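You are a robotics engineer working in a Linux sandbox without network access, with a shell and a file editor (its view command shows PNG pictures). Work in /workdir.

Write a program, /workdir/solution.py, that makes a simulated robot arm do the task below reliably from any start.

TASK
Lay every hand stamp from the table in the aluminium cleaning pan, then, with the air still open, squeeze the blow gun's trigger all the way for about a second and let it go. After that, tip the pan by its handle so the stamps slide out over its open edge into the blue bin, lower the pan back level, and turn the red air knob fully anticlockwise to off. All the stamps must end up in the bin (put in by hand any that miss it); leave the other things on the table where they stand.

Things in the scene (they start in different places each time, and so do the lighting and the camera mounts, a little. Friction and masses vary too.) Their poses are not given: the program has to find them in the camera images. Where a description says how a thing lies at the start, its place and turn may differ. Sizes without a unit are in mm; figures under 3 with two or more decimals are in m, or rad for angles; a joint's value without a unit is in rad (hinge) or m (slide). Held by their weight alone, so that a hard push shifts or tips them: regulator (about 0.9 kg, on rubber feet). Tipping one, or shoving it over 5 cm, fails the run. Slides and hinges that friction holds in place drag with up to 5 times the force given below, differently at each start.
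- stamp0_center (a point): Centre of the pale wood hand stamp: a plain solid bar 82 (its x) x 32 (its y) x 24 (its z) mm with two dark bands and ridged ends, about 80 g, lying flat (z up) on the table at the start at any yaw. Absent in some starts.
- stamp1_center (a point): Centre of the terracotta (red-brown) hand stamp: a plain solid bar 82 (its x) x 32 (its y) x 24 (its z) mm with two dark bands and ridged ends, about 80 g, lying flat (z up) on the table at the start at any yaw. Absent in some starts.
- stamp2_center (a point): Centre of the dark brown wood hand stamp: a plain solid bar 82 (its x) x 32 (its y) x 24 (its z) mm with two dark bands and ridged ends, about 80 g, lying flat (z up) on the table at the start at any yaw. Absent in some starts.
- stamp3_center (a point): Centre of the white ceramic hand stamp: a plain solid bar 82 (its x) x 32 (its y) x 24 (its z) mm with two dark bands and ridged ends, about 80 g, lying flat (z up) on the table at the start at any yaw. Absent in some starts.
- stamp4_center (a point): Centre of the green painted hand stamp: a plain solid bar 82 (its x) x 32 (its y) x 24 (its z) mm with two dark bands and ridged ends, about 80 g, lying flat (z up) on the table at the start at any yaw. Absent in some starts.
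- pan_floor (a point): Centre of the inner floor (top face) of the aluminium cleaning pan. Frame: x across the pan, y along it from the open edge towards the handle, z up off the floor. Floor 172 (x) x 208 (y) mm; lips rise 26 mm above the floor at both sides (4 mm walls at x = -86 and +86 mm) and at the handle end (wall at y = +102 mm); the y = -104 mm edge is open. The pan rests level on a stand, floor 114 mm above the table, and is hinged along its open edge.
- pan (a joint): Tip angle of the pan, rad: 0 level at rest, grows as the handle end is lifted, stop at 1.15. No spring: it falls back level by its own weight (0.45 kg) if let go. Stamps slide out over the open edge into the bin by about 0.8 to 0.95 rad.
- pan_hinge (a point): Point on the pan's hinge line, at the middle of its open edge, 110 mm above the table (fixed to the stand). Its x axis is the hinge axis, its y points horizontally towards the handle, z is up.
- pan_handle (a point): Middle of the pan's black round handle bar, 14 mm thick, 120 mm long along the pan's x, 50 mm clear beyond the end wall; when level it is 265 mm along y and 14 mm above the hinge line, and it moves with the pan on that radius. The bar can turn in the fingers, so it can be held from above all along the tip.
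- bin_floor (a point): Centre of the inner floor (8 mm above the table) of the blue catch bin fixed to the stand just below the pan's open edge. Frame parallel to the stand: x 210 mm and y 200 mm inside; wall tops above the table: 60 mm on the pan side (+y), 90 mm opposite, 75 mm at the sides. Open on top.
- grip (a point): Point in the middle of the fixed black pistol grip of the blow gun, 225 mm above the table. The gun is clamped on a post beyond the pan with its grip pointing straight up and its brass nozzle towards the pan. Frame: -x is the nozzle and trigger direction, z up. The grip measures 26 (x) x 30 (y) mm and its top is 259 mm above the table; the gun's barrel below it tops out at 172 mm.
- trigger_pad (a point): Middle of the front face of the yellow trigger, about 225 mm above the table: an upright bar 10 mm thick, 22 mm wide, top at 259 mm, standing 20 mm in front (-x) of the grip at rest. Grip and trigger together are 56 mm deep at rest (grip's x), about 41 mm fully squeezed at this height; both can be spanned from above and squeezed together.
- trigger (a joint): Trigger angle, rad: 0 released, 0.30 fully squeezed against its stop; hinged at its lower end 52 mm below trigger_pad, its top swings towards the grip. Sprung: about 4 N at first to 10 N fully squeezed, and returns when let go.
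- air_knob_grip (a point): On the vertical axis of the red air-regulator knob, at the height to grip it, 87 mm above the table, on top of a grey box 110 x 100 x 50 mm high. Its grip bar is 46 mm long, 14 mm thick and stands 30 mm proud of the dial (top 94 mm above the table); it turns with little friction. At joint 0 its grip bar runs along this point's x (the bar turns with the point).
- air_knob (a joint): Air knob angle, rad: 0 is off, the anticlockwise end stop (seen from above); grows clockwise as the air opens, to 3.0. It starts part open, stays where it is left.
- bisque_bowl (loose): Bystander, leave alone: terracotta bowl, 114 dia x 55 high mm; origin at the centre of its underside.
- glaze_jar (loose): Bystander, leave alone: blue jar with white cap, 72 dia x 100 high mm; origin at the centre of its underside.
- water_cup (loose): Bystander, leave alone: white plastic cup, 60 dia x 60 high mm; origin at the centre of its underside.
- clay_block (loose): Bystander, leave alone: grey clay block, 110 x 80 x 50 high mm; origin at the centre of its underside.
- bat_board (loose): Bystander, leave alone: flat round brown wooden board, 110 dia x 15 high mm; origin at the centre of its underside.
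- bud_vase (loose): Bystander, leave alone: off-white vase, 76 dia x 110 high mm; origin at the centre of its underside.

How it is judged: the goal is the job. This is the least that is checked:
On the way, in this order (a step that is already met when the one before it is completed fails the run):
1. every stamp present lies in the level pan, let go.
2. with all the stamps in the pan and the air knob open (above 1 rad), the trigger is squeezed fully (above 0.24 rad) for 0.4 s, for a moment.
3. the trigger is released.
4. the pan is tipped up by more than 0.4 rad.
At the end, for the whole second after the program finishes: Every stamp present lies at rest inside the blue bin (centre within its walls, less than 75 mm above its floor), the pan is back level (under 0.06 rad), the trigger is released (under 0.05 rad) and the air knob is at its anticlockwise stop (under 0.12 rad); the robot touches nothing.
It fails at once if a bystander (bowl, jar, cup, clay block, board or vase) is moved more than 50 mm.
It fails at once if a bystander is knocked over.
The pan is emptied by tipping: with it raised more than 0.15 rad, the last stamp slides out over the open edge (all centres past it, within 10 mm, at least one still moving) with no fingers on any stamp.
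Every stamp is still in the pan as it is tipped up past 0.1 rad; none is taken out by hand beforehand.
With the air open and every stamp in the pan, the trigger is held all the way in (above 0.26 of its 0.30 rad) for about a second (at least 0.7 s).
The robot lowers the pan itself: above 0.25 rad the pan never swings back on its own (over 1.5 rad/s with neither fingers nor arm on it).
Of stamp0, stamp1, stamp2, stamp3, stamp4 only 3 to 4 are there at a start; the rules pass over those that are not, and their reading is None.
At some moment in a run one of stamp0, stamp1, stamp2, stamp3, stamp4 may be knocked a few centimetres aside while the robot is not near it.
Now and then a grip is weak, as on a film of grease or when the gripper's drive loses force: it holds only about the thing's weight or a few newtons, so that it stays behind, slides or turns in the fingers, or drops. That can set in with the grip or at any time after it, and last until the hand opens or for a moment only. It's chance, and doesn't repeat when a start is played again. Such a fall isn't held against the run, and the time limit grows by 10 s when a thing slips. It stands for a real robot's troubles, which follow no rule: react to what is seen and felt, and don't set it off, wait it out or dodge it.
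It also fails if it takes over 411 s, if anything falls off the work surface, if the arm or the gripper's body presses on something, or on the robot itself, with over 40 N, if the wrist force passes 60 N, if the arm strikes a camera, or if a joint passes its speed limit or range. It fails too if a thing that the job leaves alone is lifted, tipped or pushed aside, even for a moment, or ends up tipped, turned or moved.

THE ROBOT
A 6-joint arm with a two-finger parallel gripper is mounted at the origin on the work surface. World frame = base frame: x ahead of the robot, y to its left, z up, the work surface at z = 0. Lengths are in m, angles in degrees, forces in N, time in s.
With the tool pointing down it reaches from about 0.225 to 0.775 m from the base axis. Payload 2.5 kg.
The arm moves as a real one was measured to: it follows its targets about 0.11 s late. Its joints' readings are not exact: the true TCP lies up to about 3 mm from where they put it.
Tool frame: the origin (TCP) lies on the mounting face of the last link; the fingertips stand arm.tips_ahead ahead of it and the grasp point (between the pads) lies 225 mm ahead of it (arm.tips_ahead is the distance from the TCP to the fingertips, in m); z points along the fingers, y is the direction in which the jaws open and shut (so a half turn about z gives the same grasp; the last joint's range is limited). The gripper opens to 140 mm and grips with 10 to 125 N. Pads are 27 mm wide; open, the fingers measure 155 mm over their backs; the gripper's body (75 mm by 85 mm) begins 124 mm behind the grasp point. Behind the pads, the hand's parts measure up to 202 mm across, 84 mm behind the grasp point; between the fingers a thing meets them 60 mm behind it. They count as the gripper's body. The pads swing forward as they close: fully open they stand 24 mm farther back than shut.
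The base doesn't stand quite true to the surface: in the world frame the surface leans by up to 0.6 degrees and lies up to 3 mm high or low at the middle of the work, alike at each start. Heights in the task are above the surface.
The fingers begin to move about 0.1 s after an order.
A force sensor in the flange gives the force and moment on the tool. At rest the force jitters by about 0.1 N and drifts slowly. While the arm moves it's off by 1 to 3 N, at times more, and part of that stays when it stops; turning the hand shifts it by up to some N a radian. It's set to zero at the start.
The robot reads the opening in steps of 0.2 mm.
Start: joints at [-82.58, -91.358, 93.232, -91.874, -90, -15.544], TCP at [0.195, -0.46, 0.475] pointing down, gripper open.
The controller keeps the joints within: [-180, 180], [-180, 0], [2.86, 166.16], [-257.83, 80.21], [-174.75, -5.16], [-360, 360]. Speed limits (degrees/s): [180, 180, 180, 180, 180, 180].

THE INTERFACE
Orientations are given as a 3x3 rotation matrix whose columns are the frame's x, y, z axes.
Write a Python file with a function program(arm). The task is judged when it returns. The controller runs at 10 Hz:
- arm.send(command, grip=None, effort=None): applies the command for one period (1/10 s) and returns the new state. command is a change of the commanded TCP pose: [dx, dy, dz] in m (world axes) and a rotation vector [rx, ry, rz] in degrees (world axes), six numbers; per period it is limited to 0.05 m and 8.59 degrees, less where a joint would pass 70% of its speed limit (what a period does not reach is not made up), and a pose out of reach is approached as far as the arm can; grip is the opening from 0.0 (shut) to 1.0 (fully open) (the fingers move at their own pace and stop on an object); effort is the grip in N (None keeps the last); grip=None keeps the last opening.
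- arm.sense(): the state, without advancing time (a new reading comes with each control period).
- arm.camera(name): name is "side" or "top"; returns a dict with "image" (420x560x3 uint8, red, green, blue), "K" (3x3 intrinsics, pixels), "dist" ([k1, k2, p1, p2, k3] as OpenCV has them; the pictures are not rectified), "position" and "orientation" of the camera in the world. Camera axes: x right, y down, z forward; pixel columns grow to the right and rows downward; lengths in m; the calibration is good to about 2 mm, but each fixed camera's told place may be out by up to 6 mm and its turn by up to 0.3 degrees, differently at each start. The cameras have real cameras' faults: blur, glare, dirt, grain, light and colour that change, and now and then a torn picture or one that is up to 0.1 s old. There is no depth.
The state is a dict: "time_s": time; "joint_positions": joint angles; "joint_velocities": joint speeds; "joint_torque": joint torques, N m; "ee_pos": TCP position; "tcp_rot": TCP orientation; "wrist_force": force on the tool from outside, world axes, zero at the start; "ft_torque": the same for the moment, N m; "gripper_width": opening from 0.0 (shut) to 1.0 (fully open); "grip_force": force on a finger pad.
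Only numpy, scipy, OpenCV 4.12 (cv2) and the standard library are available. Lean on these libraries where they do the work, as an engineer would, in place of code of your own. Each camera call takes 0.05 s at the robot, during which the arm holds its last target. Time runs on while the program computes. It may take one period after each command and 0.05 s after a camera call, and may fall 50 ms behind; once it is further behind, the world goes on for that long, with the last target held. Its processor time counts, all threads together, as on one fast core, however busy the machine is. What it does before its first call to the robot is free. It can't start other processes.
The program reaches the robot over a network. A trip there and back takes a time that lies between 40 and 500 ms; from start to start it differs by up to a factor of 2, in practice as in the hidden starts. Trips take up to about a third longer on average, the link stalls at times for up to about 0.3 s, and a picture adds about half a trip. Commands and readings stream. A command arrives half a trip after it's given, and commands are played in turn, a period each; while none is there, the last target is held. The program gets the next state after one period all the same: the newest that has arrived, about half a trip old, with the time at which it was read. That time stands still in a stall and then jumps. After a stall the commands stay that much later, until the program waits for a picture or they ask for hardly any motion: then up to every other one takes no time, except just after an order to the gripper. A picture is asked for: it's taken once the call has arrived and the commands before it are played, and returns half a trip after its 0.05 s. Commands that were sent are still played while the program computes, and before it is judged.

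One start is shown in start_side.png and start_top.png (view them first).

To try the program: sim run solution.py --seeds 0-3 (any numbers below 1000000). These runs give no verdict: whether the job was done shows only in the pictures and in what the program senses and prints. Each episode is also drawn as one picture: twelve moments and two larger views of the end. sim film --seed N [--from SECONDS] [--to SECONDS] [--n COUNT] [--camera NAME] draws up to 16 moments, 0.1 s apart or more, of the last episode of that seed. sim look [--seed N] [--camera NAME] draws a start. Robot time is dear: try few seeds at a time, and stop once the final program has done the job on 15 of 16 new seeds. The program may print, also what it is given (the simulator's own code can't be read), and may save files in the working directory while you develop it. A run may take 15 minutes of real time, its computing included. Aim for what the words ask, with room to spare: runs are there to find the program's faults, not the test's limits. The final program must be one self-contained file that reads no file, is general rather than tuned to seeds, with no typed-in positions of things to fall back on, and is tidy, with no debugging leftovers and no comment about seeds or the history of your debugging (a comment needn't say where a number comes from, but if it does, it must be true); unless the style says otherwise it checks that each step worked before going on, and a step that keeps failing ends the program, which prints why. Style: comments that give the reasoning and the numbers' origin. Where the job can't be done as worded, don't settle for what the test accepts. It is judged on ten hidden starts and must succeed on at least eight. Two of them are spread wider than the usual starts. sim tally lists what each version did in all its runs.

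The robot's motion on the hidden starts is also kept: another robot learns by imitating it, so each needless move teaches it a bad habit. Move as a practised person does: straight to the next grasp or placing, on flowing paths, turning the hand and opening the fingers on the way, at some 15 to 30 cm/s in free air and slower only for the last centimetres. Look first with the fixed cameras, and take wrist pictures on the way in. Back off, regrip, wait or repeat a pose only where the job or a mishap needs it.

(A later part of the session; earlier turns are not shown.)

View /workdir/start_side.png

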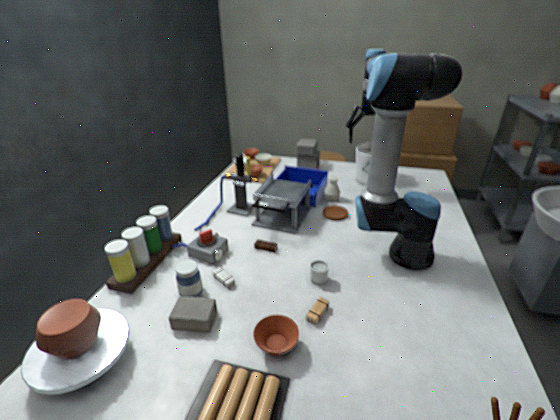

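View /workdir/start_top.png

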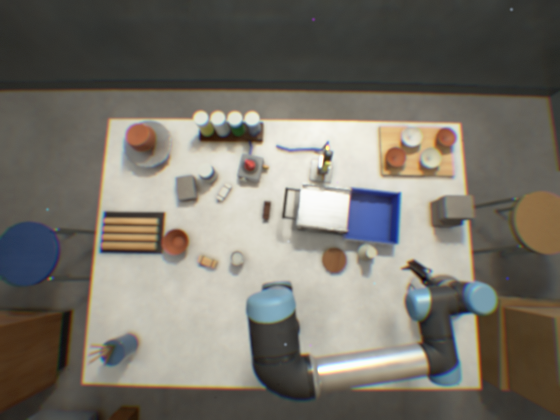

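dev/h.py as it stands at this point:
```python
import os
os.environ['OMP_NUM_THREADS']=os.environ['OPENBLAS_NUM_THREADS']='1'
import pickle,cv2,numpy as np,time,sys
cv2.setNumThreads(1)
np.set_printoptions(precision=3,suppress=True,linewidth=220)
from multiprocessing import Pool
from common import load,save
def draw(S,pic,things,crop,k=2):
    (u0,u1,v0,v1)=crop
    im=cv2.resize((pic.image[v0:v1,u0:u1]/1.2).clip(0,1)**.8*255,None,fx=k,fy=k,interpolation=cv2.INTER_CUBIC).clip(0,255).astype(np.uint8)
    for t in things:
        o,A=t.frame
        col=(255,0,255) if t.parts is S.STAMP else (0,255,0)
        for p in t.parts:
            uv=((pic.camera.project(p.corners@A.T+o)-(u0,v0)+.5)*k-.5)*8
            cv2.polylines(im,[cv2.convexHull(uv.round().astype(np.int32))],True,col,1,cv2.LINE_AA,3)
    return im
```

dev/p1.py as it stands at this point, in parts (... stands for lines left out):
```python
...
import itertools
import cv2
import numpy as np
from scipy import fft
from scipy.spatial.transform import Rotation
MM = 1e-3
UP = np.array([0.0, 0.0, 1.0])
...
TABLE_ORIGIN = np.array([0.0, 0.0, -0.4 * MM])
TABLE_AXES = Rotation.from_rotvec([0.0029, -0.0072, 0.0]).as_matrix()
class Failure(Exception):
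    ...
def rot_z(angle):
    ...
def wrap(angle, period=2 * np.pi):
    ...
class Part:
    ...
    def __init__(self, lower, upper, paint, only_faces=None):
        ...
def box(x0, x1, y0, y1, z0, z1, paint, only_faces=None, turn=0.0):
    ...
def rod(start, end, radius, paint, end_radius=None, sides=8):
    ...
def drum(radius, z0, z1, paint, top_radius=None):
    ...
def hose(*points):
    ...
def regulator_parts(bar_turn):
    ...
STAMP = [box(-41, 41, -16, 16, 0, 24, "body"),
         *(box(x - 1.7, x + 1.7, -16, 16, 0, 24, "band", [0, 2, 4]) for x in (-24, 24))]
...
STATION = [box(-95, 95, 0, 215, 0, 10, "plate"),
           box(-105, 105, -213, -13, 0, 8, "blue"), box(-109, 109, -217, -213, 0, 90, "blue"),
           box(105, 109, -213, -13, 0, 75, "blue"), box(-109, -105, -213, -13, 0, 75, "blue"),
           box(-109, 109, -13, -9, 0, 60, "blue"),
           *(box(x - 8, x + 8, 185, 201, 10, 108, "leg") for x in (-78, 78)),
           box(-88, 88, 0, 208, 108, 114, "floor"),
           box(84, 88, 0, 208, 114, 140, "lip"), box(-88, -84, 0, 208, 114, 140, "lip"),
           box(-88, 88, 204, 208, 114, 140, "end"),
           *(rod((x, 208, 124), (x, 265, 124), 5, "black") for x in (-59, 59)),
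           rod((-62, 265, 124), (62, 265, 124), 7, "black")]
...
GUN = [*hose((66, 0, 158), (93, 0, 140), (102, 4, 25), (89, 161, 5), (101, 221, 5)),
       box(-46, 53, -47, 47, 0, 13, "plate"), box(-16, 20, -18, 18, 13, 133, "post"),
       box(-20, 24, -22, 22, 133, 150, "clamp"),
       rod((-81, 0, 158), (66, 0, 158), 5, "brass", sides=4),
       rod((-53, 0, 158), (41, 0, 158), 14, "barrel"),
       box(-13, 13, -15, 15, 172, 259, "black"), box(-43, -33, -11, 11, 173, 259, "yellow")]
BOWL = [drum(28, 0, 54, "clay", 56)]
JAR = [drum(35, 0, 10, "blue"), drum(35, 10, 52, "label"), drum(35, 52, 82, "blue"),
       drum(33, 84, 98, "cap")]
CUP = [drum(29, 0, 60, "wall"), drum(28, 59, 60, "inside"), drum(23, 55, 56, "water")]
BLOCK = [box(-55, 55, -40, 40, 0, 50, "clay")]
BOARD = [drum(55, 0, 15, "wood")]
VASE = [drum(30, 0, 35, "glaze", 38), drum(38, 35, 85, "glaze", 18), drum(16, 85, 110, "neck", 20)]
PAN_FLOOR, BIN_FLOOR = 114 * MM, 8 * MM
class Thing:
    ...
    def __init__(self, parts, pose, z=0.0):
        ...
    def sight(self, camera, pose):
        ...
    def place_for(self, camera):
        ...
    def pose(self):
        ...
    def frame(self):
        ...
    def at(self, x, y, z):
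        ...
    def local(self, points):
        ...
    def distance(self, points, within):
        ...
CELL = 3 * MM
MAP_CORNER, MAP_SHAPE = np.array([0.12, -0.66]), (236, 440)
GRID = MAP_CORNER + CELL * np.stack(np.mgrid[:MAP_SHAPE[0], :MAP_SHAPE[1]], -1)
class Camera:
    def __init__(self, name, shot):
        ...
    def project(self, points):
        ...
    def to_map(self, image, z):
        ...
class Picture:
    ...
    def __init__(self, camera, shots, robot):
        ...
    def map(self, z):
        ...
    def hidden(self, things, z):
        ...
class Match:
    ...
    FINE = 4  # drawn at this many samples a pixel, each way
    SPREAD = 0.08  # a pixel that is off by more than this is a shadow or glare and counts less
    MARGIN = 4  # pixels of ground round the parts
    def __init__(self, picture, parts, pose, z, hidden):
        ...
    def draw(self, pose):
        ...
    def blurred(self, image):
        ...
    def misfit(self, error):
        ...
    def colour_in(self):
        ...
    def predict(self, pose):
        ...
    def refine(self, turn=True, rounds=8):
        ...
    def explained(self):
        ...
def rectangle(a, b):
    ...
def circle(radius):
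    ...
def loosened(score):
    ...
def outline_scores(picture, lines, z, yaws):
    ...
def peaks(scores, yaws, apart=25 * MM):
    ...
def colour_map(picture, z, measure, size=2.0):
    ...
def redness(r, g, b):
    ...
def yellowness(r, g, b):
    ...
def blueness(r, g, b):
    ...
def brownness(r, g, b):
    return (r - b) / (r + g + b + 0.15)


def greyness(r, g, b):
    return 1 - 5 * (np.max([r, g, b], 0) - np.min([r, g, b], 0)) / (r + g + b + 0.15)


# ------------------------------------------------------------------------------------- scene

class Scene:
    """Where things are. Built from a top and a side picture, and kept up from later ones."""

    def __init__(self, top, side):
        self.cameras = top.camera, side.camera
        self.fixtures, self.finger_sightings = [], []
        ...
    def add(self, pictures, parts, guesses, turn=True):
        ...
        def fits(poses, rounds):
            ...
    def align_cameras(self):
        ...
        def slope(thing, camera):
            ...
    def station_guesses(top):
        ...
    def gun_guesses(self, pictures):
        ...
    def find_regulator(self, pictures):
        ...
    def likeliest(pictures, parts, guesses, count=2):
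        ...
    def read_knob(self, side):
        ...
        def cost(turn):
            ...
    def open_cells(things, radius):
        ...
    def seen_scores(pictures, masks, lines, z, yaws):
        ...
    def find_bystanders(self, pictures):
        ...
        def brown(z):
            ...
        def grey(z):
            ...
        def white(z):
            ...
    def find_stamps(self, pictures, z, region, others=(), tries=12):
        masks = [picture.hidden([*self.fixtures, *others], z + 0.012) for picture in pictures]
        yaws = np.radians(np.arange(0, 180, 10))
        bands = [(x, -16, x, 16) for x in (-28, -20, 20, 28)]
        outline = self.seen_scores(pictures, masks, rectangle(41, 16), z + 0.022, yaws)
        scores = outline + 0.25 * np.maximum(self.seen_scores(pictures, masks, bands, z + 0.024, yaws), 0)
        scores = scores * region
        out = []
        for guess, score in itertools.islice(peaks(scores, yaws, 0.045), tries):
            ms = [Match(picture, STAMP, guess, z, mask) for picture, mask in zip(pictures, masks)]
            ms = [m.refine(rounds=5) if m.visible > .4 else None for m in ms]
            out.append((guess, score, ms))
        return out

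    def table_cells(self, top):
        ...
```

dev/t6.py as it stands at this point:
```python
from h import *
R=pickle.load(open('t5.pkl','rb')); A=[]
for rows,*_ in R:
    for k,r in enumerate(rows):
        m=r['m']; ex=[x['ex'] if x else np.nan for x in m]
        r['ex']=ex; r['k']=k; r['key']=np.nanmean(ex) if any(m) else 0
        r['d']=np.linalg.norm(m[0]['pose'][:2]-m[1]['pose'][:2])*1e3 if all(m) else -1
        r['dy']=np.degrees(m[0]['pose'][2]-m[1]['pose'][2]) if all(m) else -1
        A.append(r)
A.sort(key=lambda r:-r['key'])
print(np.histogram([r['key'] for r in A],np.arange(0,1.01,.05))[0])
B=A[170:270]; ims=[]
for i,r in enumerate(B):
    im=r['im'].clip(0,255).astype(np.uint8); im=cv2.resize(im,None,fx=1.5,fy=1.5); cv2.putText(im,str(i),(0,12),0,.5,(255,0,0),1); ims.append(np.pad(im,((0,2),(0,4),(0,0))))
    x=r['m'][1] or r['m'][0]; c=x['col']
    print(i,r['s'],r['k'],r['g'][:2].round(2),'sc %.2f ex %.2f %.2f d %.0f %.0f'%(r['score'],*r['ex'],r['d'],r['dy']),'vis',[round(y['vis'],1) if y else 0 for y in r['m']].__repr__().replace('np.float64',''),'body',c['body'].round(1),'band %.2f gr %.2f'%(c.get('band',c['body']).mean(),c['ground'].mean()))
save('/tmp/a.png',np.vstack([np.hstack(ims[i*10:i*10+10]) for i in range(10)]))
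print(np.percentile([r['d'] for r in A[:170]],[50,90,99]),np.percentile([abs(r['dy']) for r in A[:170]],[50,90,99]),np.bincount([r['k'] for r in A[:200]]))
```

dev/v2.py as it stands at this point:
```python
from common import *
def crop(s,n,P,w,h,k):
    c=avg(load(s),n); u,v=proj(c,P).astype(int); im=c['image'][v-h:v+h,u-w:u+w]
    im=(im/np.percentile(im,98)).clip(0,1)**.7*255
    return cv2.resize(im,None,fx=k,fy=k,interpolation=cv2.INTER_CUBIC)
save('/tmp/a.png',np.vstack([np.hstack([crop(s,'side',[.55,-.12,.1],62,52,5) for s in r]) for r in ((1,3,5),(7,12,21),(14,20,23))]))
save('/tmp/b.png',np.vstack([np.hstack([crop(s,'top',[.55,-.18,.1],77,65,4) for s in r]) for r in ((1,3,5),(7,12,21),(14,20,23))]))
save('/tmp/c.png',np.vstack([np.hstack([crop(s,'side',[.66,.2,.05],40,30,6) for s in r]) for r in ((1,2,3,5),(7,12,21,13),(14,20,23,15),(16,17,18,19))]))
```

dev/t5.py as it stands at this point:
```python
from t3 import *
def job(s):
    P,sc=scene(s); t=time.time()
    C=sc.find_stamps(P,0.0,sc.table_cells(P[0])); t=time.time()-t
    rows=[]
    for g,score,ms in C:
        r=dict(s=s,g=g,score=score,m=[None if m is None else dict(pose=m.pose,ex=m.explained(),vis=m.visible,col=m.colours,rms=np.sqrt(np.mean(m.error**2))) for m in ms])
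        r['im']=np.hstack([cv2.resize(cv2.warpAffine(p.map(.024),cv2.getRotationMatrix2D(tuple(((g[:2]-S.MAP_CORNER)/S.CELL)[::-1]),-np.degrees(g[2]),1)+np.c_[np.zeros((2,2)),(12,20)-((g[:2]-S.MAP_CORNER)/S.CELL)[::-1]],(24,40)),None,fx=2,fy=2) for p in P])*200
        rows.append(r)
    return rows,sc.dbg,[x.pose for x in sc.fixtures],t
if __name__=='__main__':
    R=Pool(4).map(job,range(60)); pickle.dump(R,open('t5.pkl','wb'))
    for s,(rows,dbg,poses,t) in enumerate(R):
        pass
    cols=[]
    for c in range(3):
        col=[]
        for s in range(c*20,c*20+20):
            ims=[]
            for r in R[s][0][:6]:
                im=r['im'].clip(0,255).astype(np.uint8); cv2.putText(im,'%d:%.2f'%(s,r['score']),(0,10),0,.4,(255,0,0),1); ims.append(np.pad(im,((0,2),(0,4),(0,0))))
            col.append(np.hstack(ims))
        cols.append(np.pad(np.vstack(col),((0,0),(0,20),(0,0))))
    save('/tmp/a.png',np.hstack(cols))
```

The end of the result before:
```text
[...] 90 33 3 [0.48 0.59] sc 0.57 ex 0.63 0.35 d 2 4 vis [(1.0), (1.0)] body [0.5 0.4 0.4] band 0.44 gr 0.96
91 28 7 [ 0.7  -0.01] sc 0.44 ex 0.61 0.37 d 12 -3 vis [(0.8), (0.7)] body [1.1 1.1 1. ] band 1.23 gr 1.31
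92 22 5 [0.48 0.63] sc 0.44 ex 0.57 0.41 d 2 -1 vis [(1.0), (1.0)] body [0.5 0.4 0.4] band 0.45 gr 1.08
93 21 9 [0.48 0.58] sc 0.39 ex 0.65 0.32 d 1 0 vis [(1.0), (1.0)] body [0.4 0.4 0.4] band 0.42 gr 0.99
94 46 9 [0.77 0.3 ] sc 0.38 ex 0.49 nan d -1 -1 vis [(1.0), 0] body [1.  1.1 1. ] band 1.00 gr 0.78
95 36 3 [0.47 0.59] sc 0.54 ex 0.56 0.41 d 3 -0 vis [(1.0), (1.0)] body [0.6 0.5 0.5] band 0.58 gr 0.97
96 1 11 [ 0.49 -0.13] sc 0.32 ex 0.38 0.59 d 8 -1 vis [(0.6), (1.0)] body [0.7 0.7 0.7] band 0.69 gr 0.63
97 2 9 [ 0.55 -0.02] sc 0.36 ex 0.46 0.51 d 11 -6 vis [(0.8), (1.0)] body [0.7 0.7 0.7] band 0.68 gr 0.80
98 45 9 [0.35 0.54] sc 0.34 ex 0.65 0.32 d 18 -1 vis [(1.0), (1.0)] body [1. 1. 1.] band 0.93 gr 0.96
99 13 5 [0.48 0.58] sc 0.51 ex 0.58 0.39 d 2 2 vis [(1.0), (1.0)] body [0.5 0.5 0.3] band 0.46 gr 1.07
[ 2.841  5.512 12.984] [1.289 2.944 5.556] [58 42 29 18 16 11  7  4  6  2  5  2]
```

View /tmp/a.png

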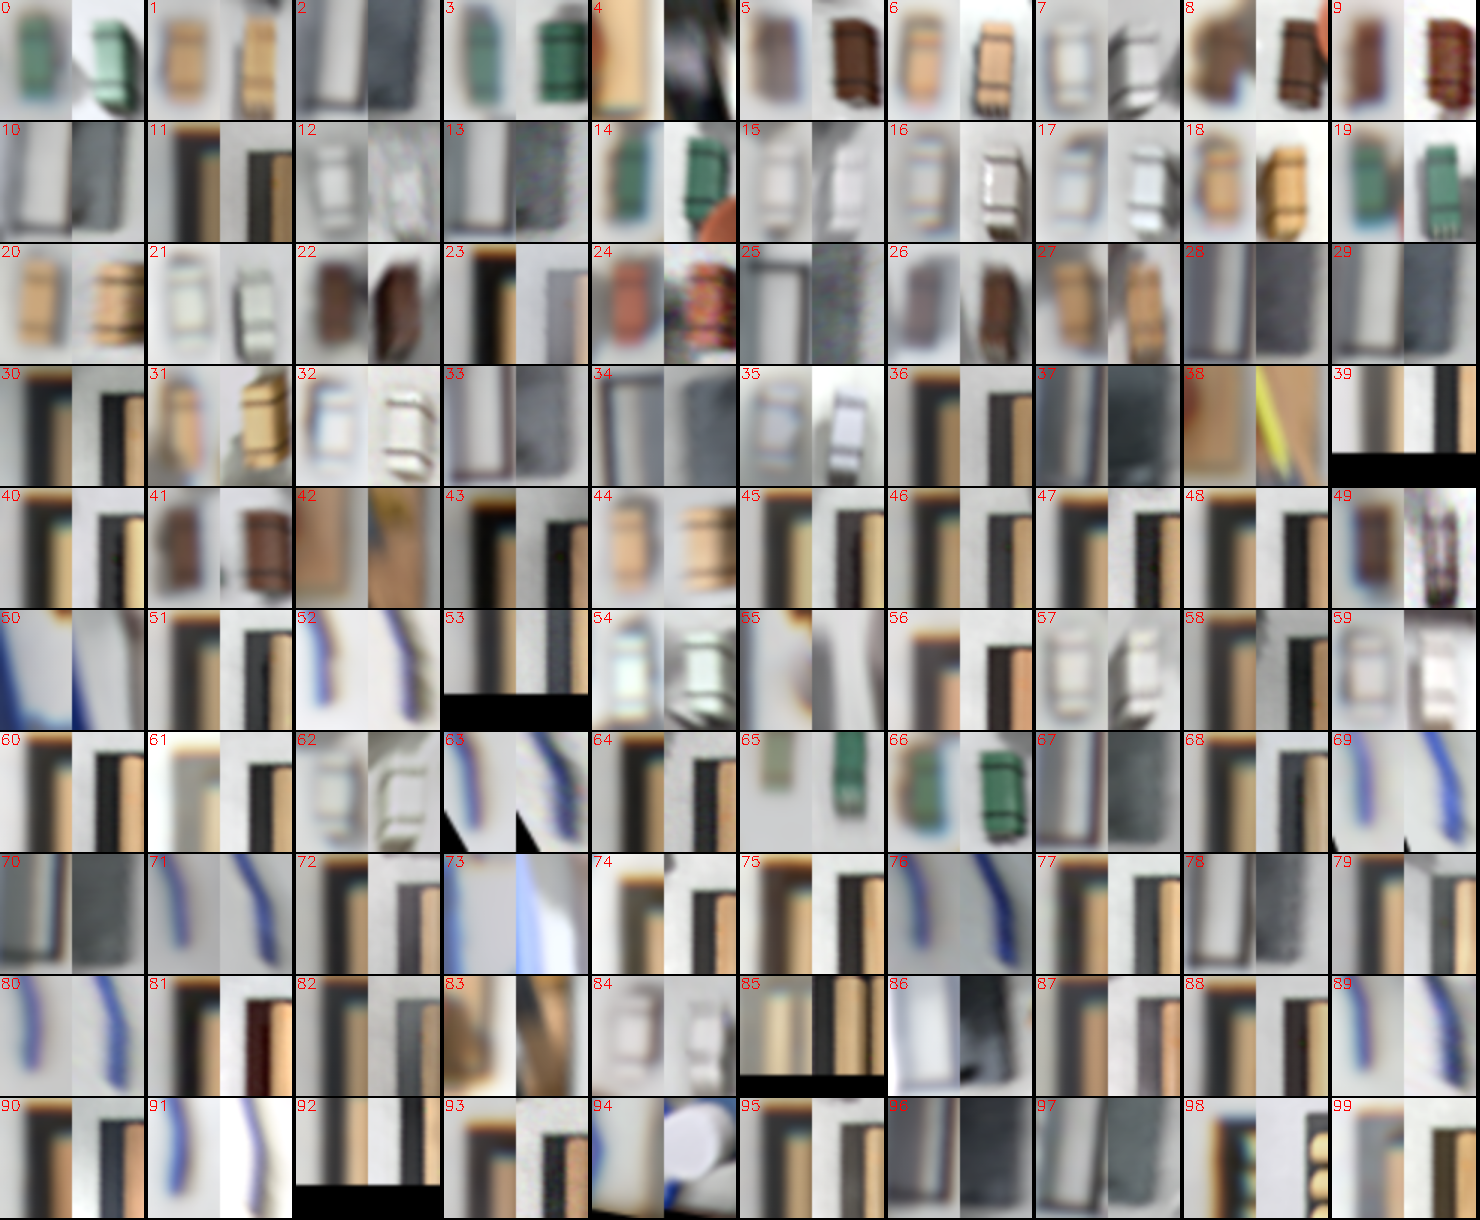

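```bash
cd /workdir/dev; python3 - <<'E'
s=open('p1.py').read()
s=s.replace("others], z + 0.012)","others], z + 0.004)")
s=s.replace('''# ------------------------------------------------------------------------------------- scene
''','''def stamp_signs(picture, hidden, pose, z):
    """How clearly the picture shows a stamp at the pose: (stands out all round, has both bands).

    Both are the weakest of several contrasts, so that an edge or a shadow does not pass.
    """
    axes, origin = rot_z(pose[2]), np.r_[pose[:2], z]
    eye = (picture.camera.eye - origin) @ axes

    def colour(xs, ys, height):
        x, y = np.meshgrid(np.linspace(*xs, 7), np.linspace(*ys, 7))
        points = np.stack([x, y, np.full_like(x, height)], -1) * MM @ axes.T + origin
        uv = picture.camera.project(points).astype(np.float32)
        seen = cv2.remap(hidden.view(np.uint8), uv, None, cv2.INTER_NEAREST, borderValue=1) == 0
        values = cv2.remap(picture.image, uv, None, cv2.INTER_LINEAR)[seen]
        return np.median(values, 0) if seen.mean() > 0.4 else np.full(3, np.nan)

    body = colour((-16, 16), (-9, 9), 24)
    # Beyond a side that faces away, the ground shows only past the top edge.
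    around = [colour((-30, 30), (s * 24, s * 30), 24 * (s * eye[1] < 0)) for s in (-1, 1)] \\
        + [colour((s * 50, s * 56), (-12, 12), 24 * (s * eye[0] < 0)) for s in (-1, 1)]
    contrasts = np.linalg.norm(around - body, axis=1) / (np.linalg.norm(around, axis=1) + 0.2)
    stands_out = np.nanmin(contrasts) if np.isfinite(contrasts).sum() >= 3 else 0.0
    dips = [min(colour((x + dx - 1, x + dx + 1), (-11, 11), 24).mean() for dx in (-10, 10))
            - colour((x - 1, x + 1), (-11, 11), 24).mean() for x in (-24, 24)]
    return stands_out, np.nan_to_num(np.min(dips) / (body.mean() + 0.1))


# ------------------------------------------------------------------------------------- scene
''')
s=s.replace("            out.append((guess, score, ms))","""            for m, p, k in zip(ms, pictures, masks):
                if m: m.signs = stamp_signs(p, k, m.pose, z)
            out.append((guess, score, ms))""")
open('p1.py','w').write(s)
E
sed -i 's/vis=m.visible,/vis=m.visible,signs=m.signs,/' t5.py; python3 t5.py; cat > t6.py <<'E'
from h import *
R=pickle.load(open('t5.pkl','rb')); A=[]
for rows,*_ in R:
    for k,r in enumerate(rows):
        m=r['m']; ex=[x['ex'] if x else np.nan for x in m]
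        sg=np.array([x['signs'] if x else (np.nan,np.nan) for x in m]); r['sg']=sg
        r['ex']=ex; r['k']=k; r['key']=max(np.nanmean(sg[:,0])/.15,np.nanmean(sg[:,1].clip(0)/[.03,.06]))*(np.nanmean(ex)>.3) if any(m) else 0
        r['d']=np.linalg.norm(m[0]['pose'][:2]-m[1]['pose'][:2])*1e3 if all(m) else -1
        r['dy']=np.degrees(m[0]['pose'][2]-m[1]['pose'][2]) if all(m) else -1
        A.append(r)
A.sort(key=lambda r:-r['key'])
B=A[170:250]; ims=[]
for i,r in enumerate(B):
    im=r['im'].clip(0,255).astype(np.uint8); im=cv2.resize(im,None,fx=1.5,fy=1.5); cv2.putText(im,str(i),(0,12),0,.5,(255,0,0),1); ims.append(np.pad(im,((0,2),(0,4),(0,0))))
    print(i,r['s'],r['k'],r['g'][:2].round(2),'key %.2f sc %.2f ex %.2f %.2f d %.0f %.0f'%(r['key'],r['score'],*r['ex'],r['d'],r['dy']),r['sg'].T.ravel().round(2))
save('/tmp/a.png',np.vstack([np.hstack(ims[i*10:i*10+10]) for i in range(8)]))
save('/tmp/b.png',np.vstack([np.hstack([r['im'] for r in A[i*17:i*17+17]]) for i in range(10)]))
E
python3 t6.py
```

View /tmp/a.png

View /tmp/b.png

```text
0 47 5 [0.54 0.28] key 2.01 sc 0.47 ex 0.61 0.59 d 5 -0 [0.12 0.16 0.06 0.11]
1 7 7 [0.45 0.29] key 2.00 sc 0.39 ex 0.46 0.58 d 3 -3 [0.01 0.01 0.03 0.18]
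2 6 1 [0.29 0.37] key 1.98 sc 0.60 ex 0.54 0.61 d 2 3 [0.2  0.28 0.   0.24]
3 59 0 [0.39 0.17] key 1.97 sc 0.62 ex 0.64 0.55 d 1 3 [0.22 0.29 0.04 0.15]
4 13 7 [0.32 0.58] key 1.97 sc 0.41 ex 0.39 0.43 d 6 4 [ 0.01  0.58 -0.02 -0.13]
5 56 6 [0.49 0.1 ] key 1.95 sc 0.41 ex 0.86 0.76 d 2 0 [0.07 0.17 0.   0.23]
6 26 3 [0.54 0.22] key 1.95 sc 0.57 ex 0.70 0.52 d 5 2 [0.23 0.22 0.07 0.08]
7 25 1 [0.37 0.23] key 1.94 sc 0.65 ex 0.81 0.59 d 3 1 [0.29 0.25 0.07 0.09]
8 30 4 [0.31 0.59] key 1.93 sc 0.51 ex 0.30 0.45 d 10 2 [ 0.11  0.47 -0.17 -0.04]
9 35 4 [0.32 0.59] key 1.93 sc 0.51 ex 0.37 0.25 d 3 3 [ 0.13  0.45 -0.27 -0.08]
10 16 5 [0.45 0.13] key 1.92 sc 0.45 ex 0.44 0.63 d 7 0 [0.06 0.06 0.06 0.12]
11 16 0 [0.46 0.3 ] key 1.91 sc 0.69 ex 0.84 0.67 d 3 2 [0.36 0.21 0.07 0.1 ]
12 40 10 [0.49 0.23] key 1.88 sc 0.32 ex 0.80 0.71 d 2 1 [0.01 0.01 0.04 0.15]
13 53 2 [0.55 0.05] key 1.87 sc 0.65 ex 0.72 0.76 d 2 -0 [ 0.3   0.26  0.07 -0.12]
14 0 4 [0.5 0.2] key 1.87 sc 0.45 ex 0.81 0.70 d 7 -2 [0.07 0.25 0.01 0.2 ]
15 52 3 [0.56 0.19] key 1.87 sc 0.52 ex 0.64 0.66 d 1 -1 [0.14 0.08 0.04 0.14]
16 44 3 [0.49 0.14] key 1.85 sc 0.54 ex 0.81 0.57 d 1 -1 [ 0.22  0.33 -0.    0.22]
17 43 6 [0.46 0.24] key 1.85 sc 0.42 ex 0.61 0.53 d 6 0 [0.02 0.01 0.06 0.1 ]
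18 30 1 [0.43 0.13] key 1.81 sc 0.65 ex 0.80 0.59 d 1 1 [0.37 0.12 0.07 0.07]
19 27 3 [0.46 0.22] key 1.80 sc 0.49 ex 0.60 0.53 d 2 -3 [0.19 0.19 0.08 0.06]
20 38 2 [0.32 0.62] key 1.76 sc 0.55 ex 0.41 0.19 d 8 1 [ 0.16  0.37 -0.01 -0.13]
21 4 2 [0.46 0.13] key 1.75 sc 0.56 ex 0.84 0.48 d 3 3 [0.22 0.31 0.07 0.06]
22 53 0 [0.48 0.2 ] key 1.72 sc 0.69 ex 0.74 0.66 d 4 2 [ 0.26  0.26  0.06 -0.08]
23 41 4 [0.49 0.12] key 1.70 sc 0.48 ex 0.76 0.64 d 4 -1 [0.   0.19 0.03 0.14]
24 59 1 [0.47 0.24] key 1.69 sc 0.61 ex 0.73 0.60 d 1 0 [0.18 0.33 0.04 0.08]
25 39 6 [0.64 0.07] key 1.68 sc 0.46 ex 0.75 0.74 d 3 -1 [0.13 0.16 0.03 0.15]
26 34 0 [0.46 0.22] key 1.67 sc 0.65 ex 0.75 0.53 d 7 3 [0.46 0.04 0.02 0.07]
27 38 1 [0.46 0.25] key 1.67 sc 0.66 ex 0.79 0.73 d 3 0 [0.41 0.09 0.08 0.04]
28 54 2 [0.5  0.34] key 1.62 sc 0.55 ex 0.72 0.65 d 3 1 [0.17 0.24 0.03 0.13]
29 28 7 [0.46 0.42] key 1.60 sc 0.43 ex 0.45 0.26 d 11 1 [ 0.02  0.46 -0.01 -0.04]
30 10 2 [0.41 0.41] key 1.59 sc 0.57 ex 0.70 0.44 d 3 1 [0.17 0.14 0.05 0.1 ]
31 37 3 [0.49 0.3 ] key 1.54 sc 0.52 ex 0.82 0.79 d 2 1 [ 0.06  0.14 -0.02  0.18]
32 11 4 [0.49 0.15] key 1.53 sc 0.56 ex 0.81 0.77 d 1 1 [0.13 0.24 0.06 0.06]
33 7 4 [0.58 0.41] key 1.53 sc 0.45 ex 0.49 0.63 d 3 -0 [ 0.12  0.15 -0.03  0.18]
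34 44 7 [0.34 0.36] key 1.52 sc 0.46 ex 0.59 0.65 d 2 2 [ 0.06  0.08 -0.    0.18]
35 51 4 [0.48 0.19] key 1.52 sc 0.52 ex 0.66 0.72 d 3 -2 [0.16 0.23 0.02 0.14]
36 42 1 [0.42 0.1 ] key 1.49 sc 0.59 ex 0.83 0.46 d 4 2 [0.21 0.24 0.04 0.1 ]
37 5 1 [0.5  0.25] key 1.41 sc 0.60 ex 0.72 0.68 d 2 -1 [0.15 0.25 0.03 0.11]
38 34 1 [0.62 0.2 ] key 1.38 sc 0.59 ex 0.83 0.56 d 5 3 [0.37 0.04 0.04 0.05]
39 42 2 [0.32 0.62] key 1.38 sc 0.55 ex 0.40 0.20 d 9 2 [ 0.08  0.33 -0.02 -0.35]
40 10 1 [0.47 0.59] key 1.38 sc 0.59 ex 0.60 0.35 d 2 1 [ 0.09  0.33 -0.06 -0.05]
41 22 9 [0.24 0.43] key 1.37 sc 0.36 ex 0.58 0.10 d 6 -24 [ 0.26  0.15 -0.01 -0.03]
42 34 2 [0.46 0.04] key 1.37 sc 0.53 ex 0.67 0.68 d 4 1 [0.19 0.15 0.03 0.11]
43 46 4 [0.48 0.59] key 1.37 sc 0.48 ex 0.64 0.50 d 5 -0 [ 0.16  0.25 -0.06 -0.03]
44 27 1 [0.31 0.62] key 1.36 sc 0.56 ex 0.46 0.24 d 7 -0 [ 0.14  0.27 -0.01 -0.03]
45 52 10 [0.44 0.11] key 1.35 sc 0.37 ex 0.21 0.53 d 11 -3 [ 0.01  0.4  -0.01  0.09]
46 34 10 [0.54 0.14] key 1.33 sc 0.41 ex 0.51 0.64 d 6 0 [0.1  0.08 0.05 0.06]
47 45 10 [0.45 0.53] key 1.33 sc 0.31 ex 0.61 0.19 d 17 -0 [ 0.24  0.01  0.08 -0.01]
48 53 7 [0.53 0.09] key 1.30 sc 0.40 ex 0.43 0.35 d 21 -2 [ 0.04  0.35 -0.14 -0.38]
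49 12 9 [ 0.74 -0.44] key 1.30 sc 0.36 ex 0.28 0.43 d 3 -7 [ 0.39  0.   -0.05  0.  ]
50 50 5 [0.48 0.03] key 1.27 sc 0.44 ex 0.63 0.53 d 5 -3 [ 0.17  0.08  0.08 -0.04]
51 34 3 [0.48 0.59] key 1.26 sc 0.52 ex 0.42 0.36 d 14 -1 [ 0.16  0.22 -0.05 -0.05]
52 23 4 [0.47 0.21] key 1.23 sc 0.45 ex 0.77 0.63 d 5 -3 [0.15 0.13 0.04 0.07]
53 28 4 [0.48 0.29] key 1.20 sc 0.53 ex 0.74 0.64 d 6 -4 [0.22 0.08 0.02 0.1 ]
54 7 10 [0.26 0.44] key 1.19 sc 0.34 ex 0.45 0.21 d 14 -20 [ 0.24  0.12 -0.03 -0.04]
55 20 3 [0.48 0.58] key 1.19 sc 0.55 ex 0.69 0.44 d 2 2 [ 0.14  0.22 -0.06 -0.1 ]
56 23 3 [0.48 0.58] key 1.19 sc 0.47 ex 0.51 0.14 d 12 -3 [ 0.03  0.32 -0.06 -0.09]
57 19 6 [ 0.24 -0.55] key 1.14 sc 0.40 ex 0.20 0.47 d 7 -6 [ 0.21  0.14 -0.13 -0.03]
58 14 9 [ 0.25 -0.47] key 1.14 sc 0.38 ex 0.33 0.58 d 15 -3 [ 0.01  0.33 -0.02 -0.08]
59 25 11 [ 0.7  -0.56] key 1.13 sc 0.36 ex 0.52 0.32 d 11 0 [ 0.02  0.32 -0.04 -0.08]
60 14 3 [0.47 0.59] key 1.11 sc 0.55 ex 0.49 0.40 d 8 1 [ 0.06  0.27 -0.04 -0.04]
61 49 11 [0.73 0.62] key 1.10 sc 0.38 ex 0.43 0.25 d 15 21 [ 0.12  0.21 -0.04 -0.02]
62 6 5 [0.56 0.2 ] key 1.09 sc 0.44 ex 0.47 0.63 d 5 2 [0.01 0.01 0.05 0.03]
63 39 4 [0.31 0.62] key 1.09 sc 0.53 ex 0.38 0.31 d 7 -1 [ 0.1   0.22 -0.01 -0.02]
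64 18 9 [0.42 0.46] key 1.09 sc 0.30 ex 0.37 0.34 d 19 20 [ 0.22  0.1   0.   -0.01]
65 8 4 [0.48 0.57] key 1.05 sc 0.46 ex 0.66 0.43 d 3 2 [ 0.17  0.14 -0.09 -0.03]
66 3 4 [0.42 0.11] key 1.03 sc 0.41 ex 0.43 0.56 d 2 -1 [0.06 0.06 0.05 0.02]
67 33 3 [0.48 0.59] key 1.03 sc 0.57 ex 0.63 0.35 d 2 4 [ 0.09  0.21 -0.04 -0.09]
68 9 5 [0.5 0.2] key 1.02 sc 0.53 ex 0.59 0.76 d 3 1 [ 0.08  0.23 -0.02  0.09]
69 40 3 [0.34 0.6 ] key 1.00 sc 0.56 ex 0.31 0.51 d 8 9 [ 0.13  0.17 -0.07  0.  ]
70 11 8 [ 0.27 -0.43] key 0.98 sc 0.32 ex 0.47 0.61 d 6 -19 [ 0.01  0.28 -0.02 -0.05]
71 52 11 [0.45 0.53] key 0.97 sc 0.35 ex 0.53 0.22 d 14 2 [ 0.28  0.01  0.03 -0.01]
72 15 2 [0.48 0.59] key 0.97 sc 0.56 ex 0.45 0.42 d 8 2 [ 0.1   0.19 -0.04 -0.04]
73 29 11 [0.73 0.59] key 0.93 sc 0.37 ex 0.37 0.27 d 9 24 [ 0.03  0.24  0.   -0.04]
74 28 5 [0.48 0.59] key 0.91 sc 0.51 ex 0.64 0.38 d 7 0 [ 0.1   0.17 -0.1  -0.05]
75 34 5 [ 0.68 -0.49] key 0.91 sc 0.46 ex 0.34 0.66 d 19 4 [ 0.27  0.   -0.14  0.  ]
76 52 2 [0.48 0.59] key 0.88 sc 0.56 ex 0.65 0.38 d 8 0 [ 0.18  0.08 -0.07 -0.05]
77 38 3 [0.48 0.59] key 0.87 sc 0.47 ex 0.58 0.36 d 1 -2 [ 0.08  0.18 -0.11 -0.03]
78 5 5 [0.62 0.61] key 0.85 sc 0.44 ex 0.52 0.71 d 11 -1 [ 0.25  0.   -0.01 -0.02]
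79 54 7 [0.36 0.46] key 0.83 sc 0.33 ex 0.43 0.25 d 22 35 [ 0.    0.25  0.   -0.02]
```

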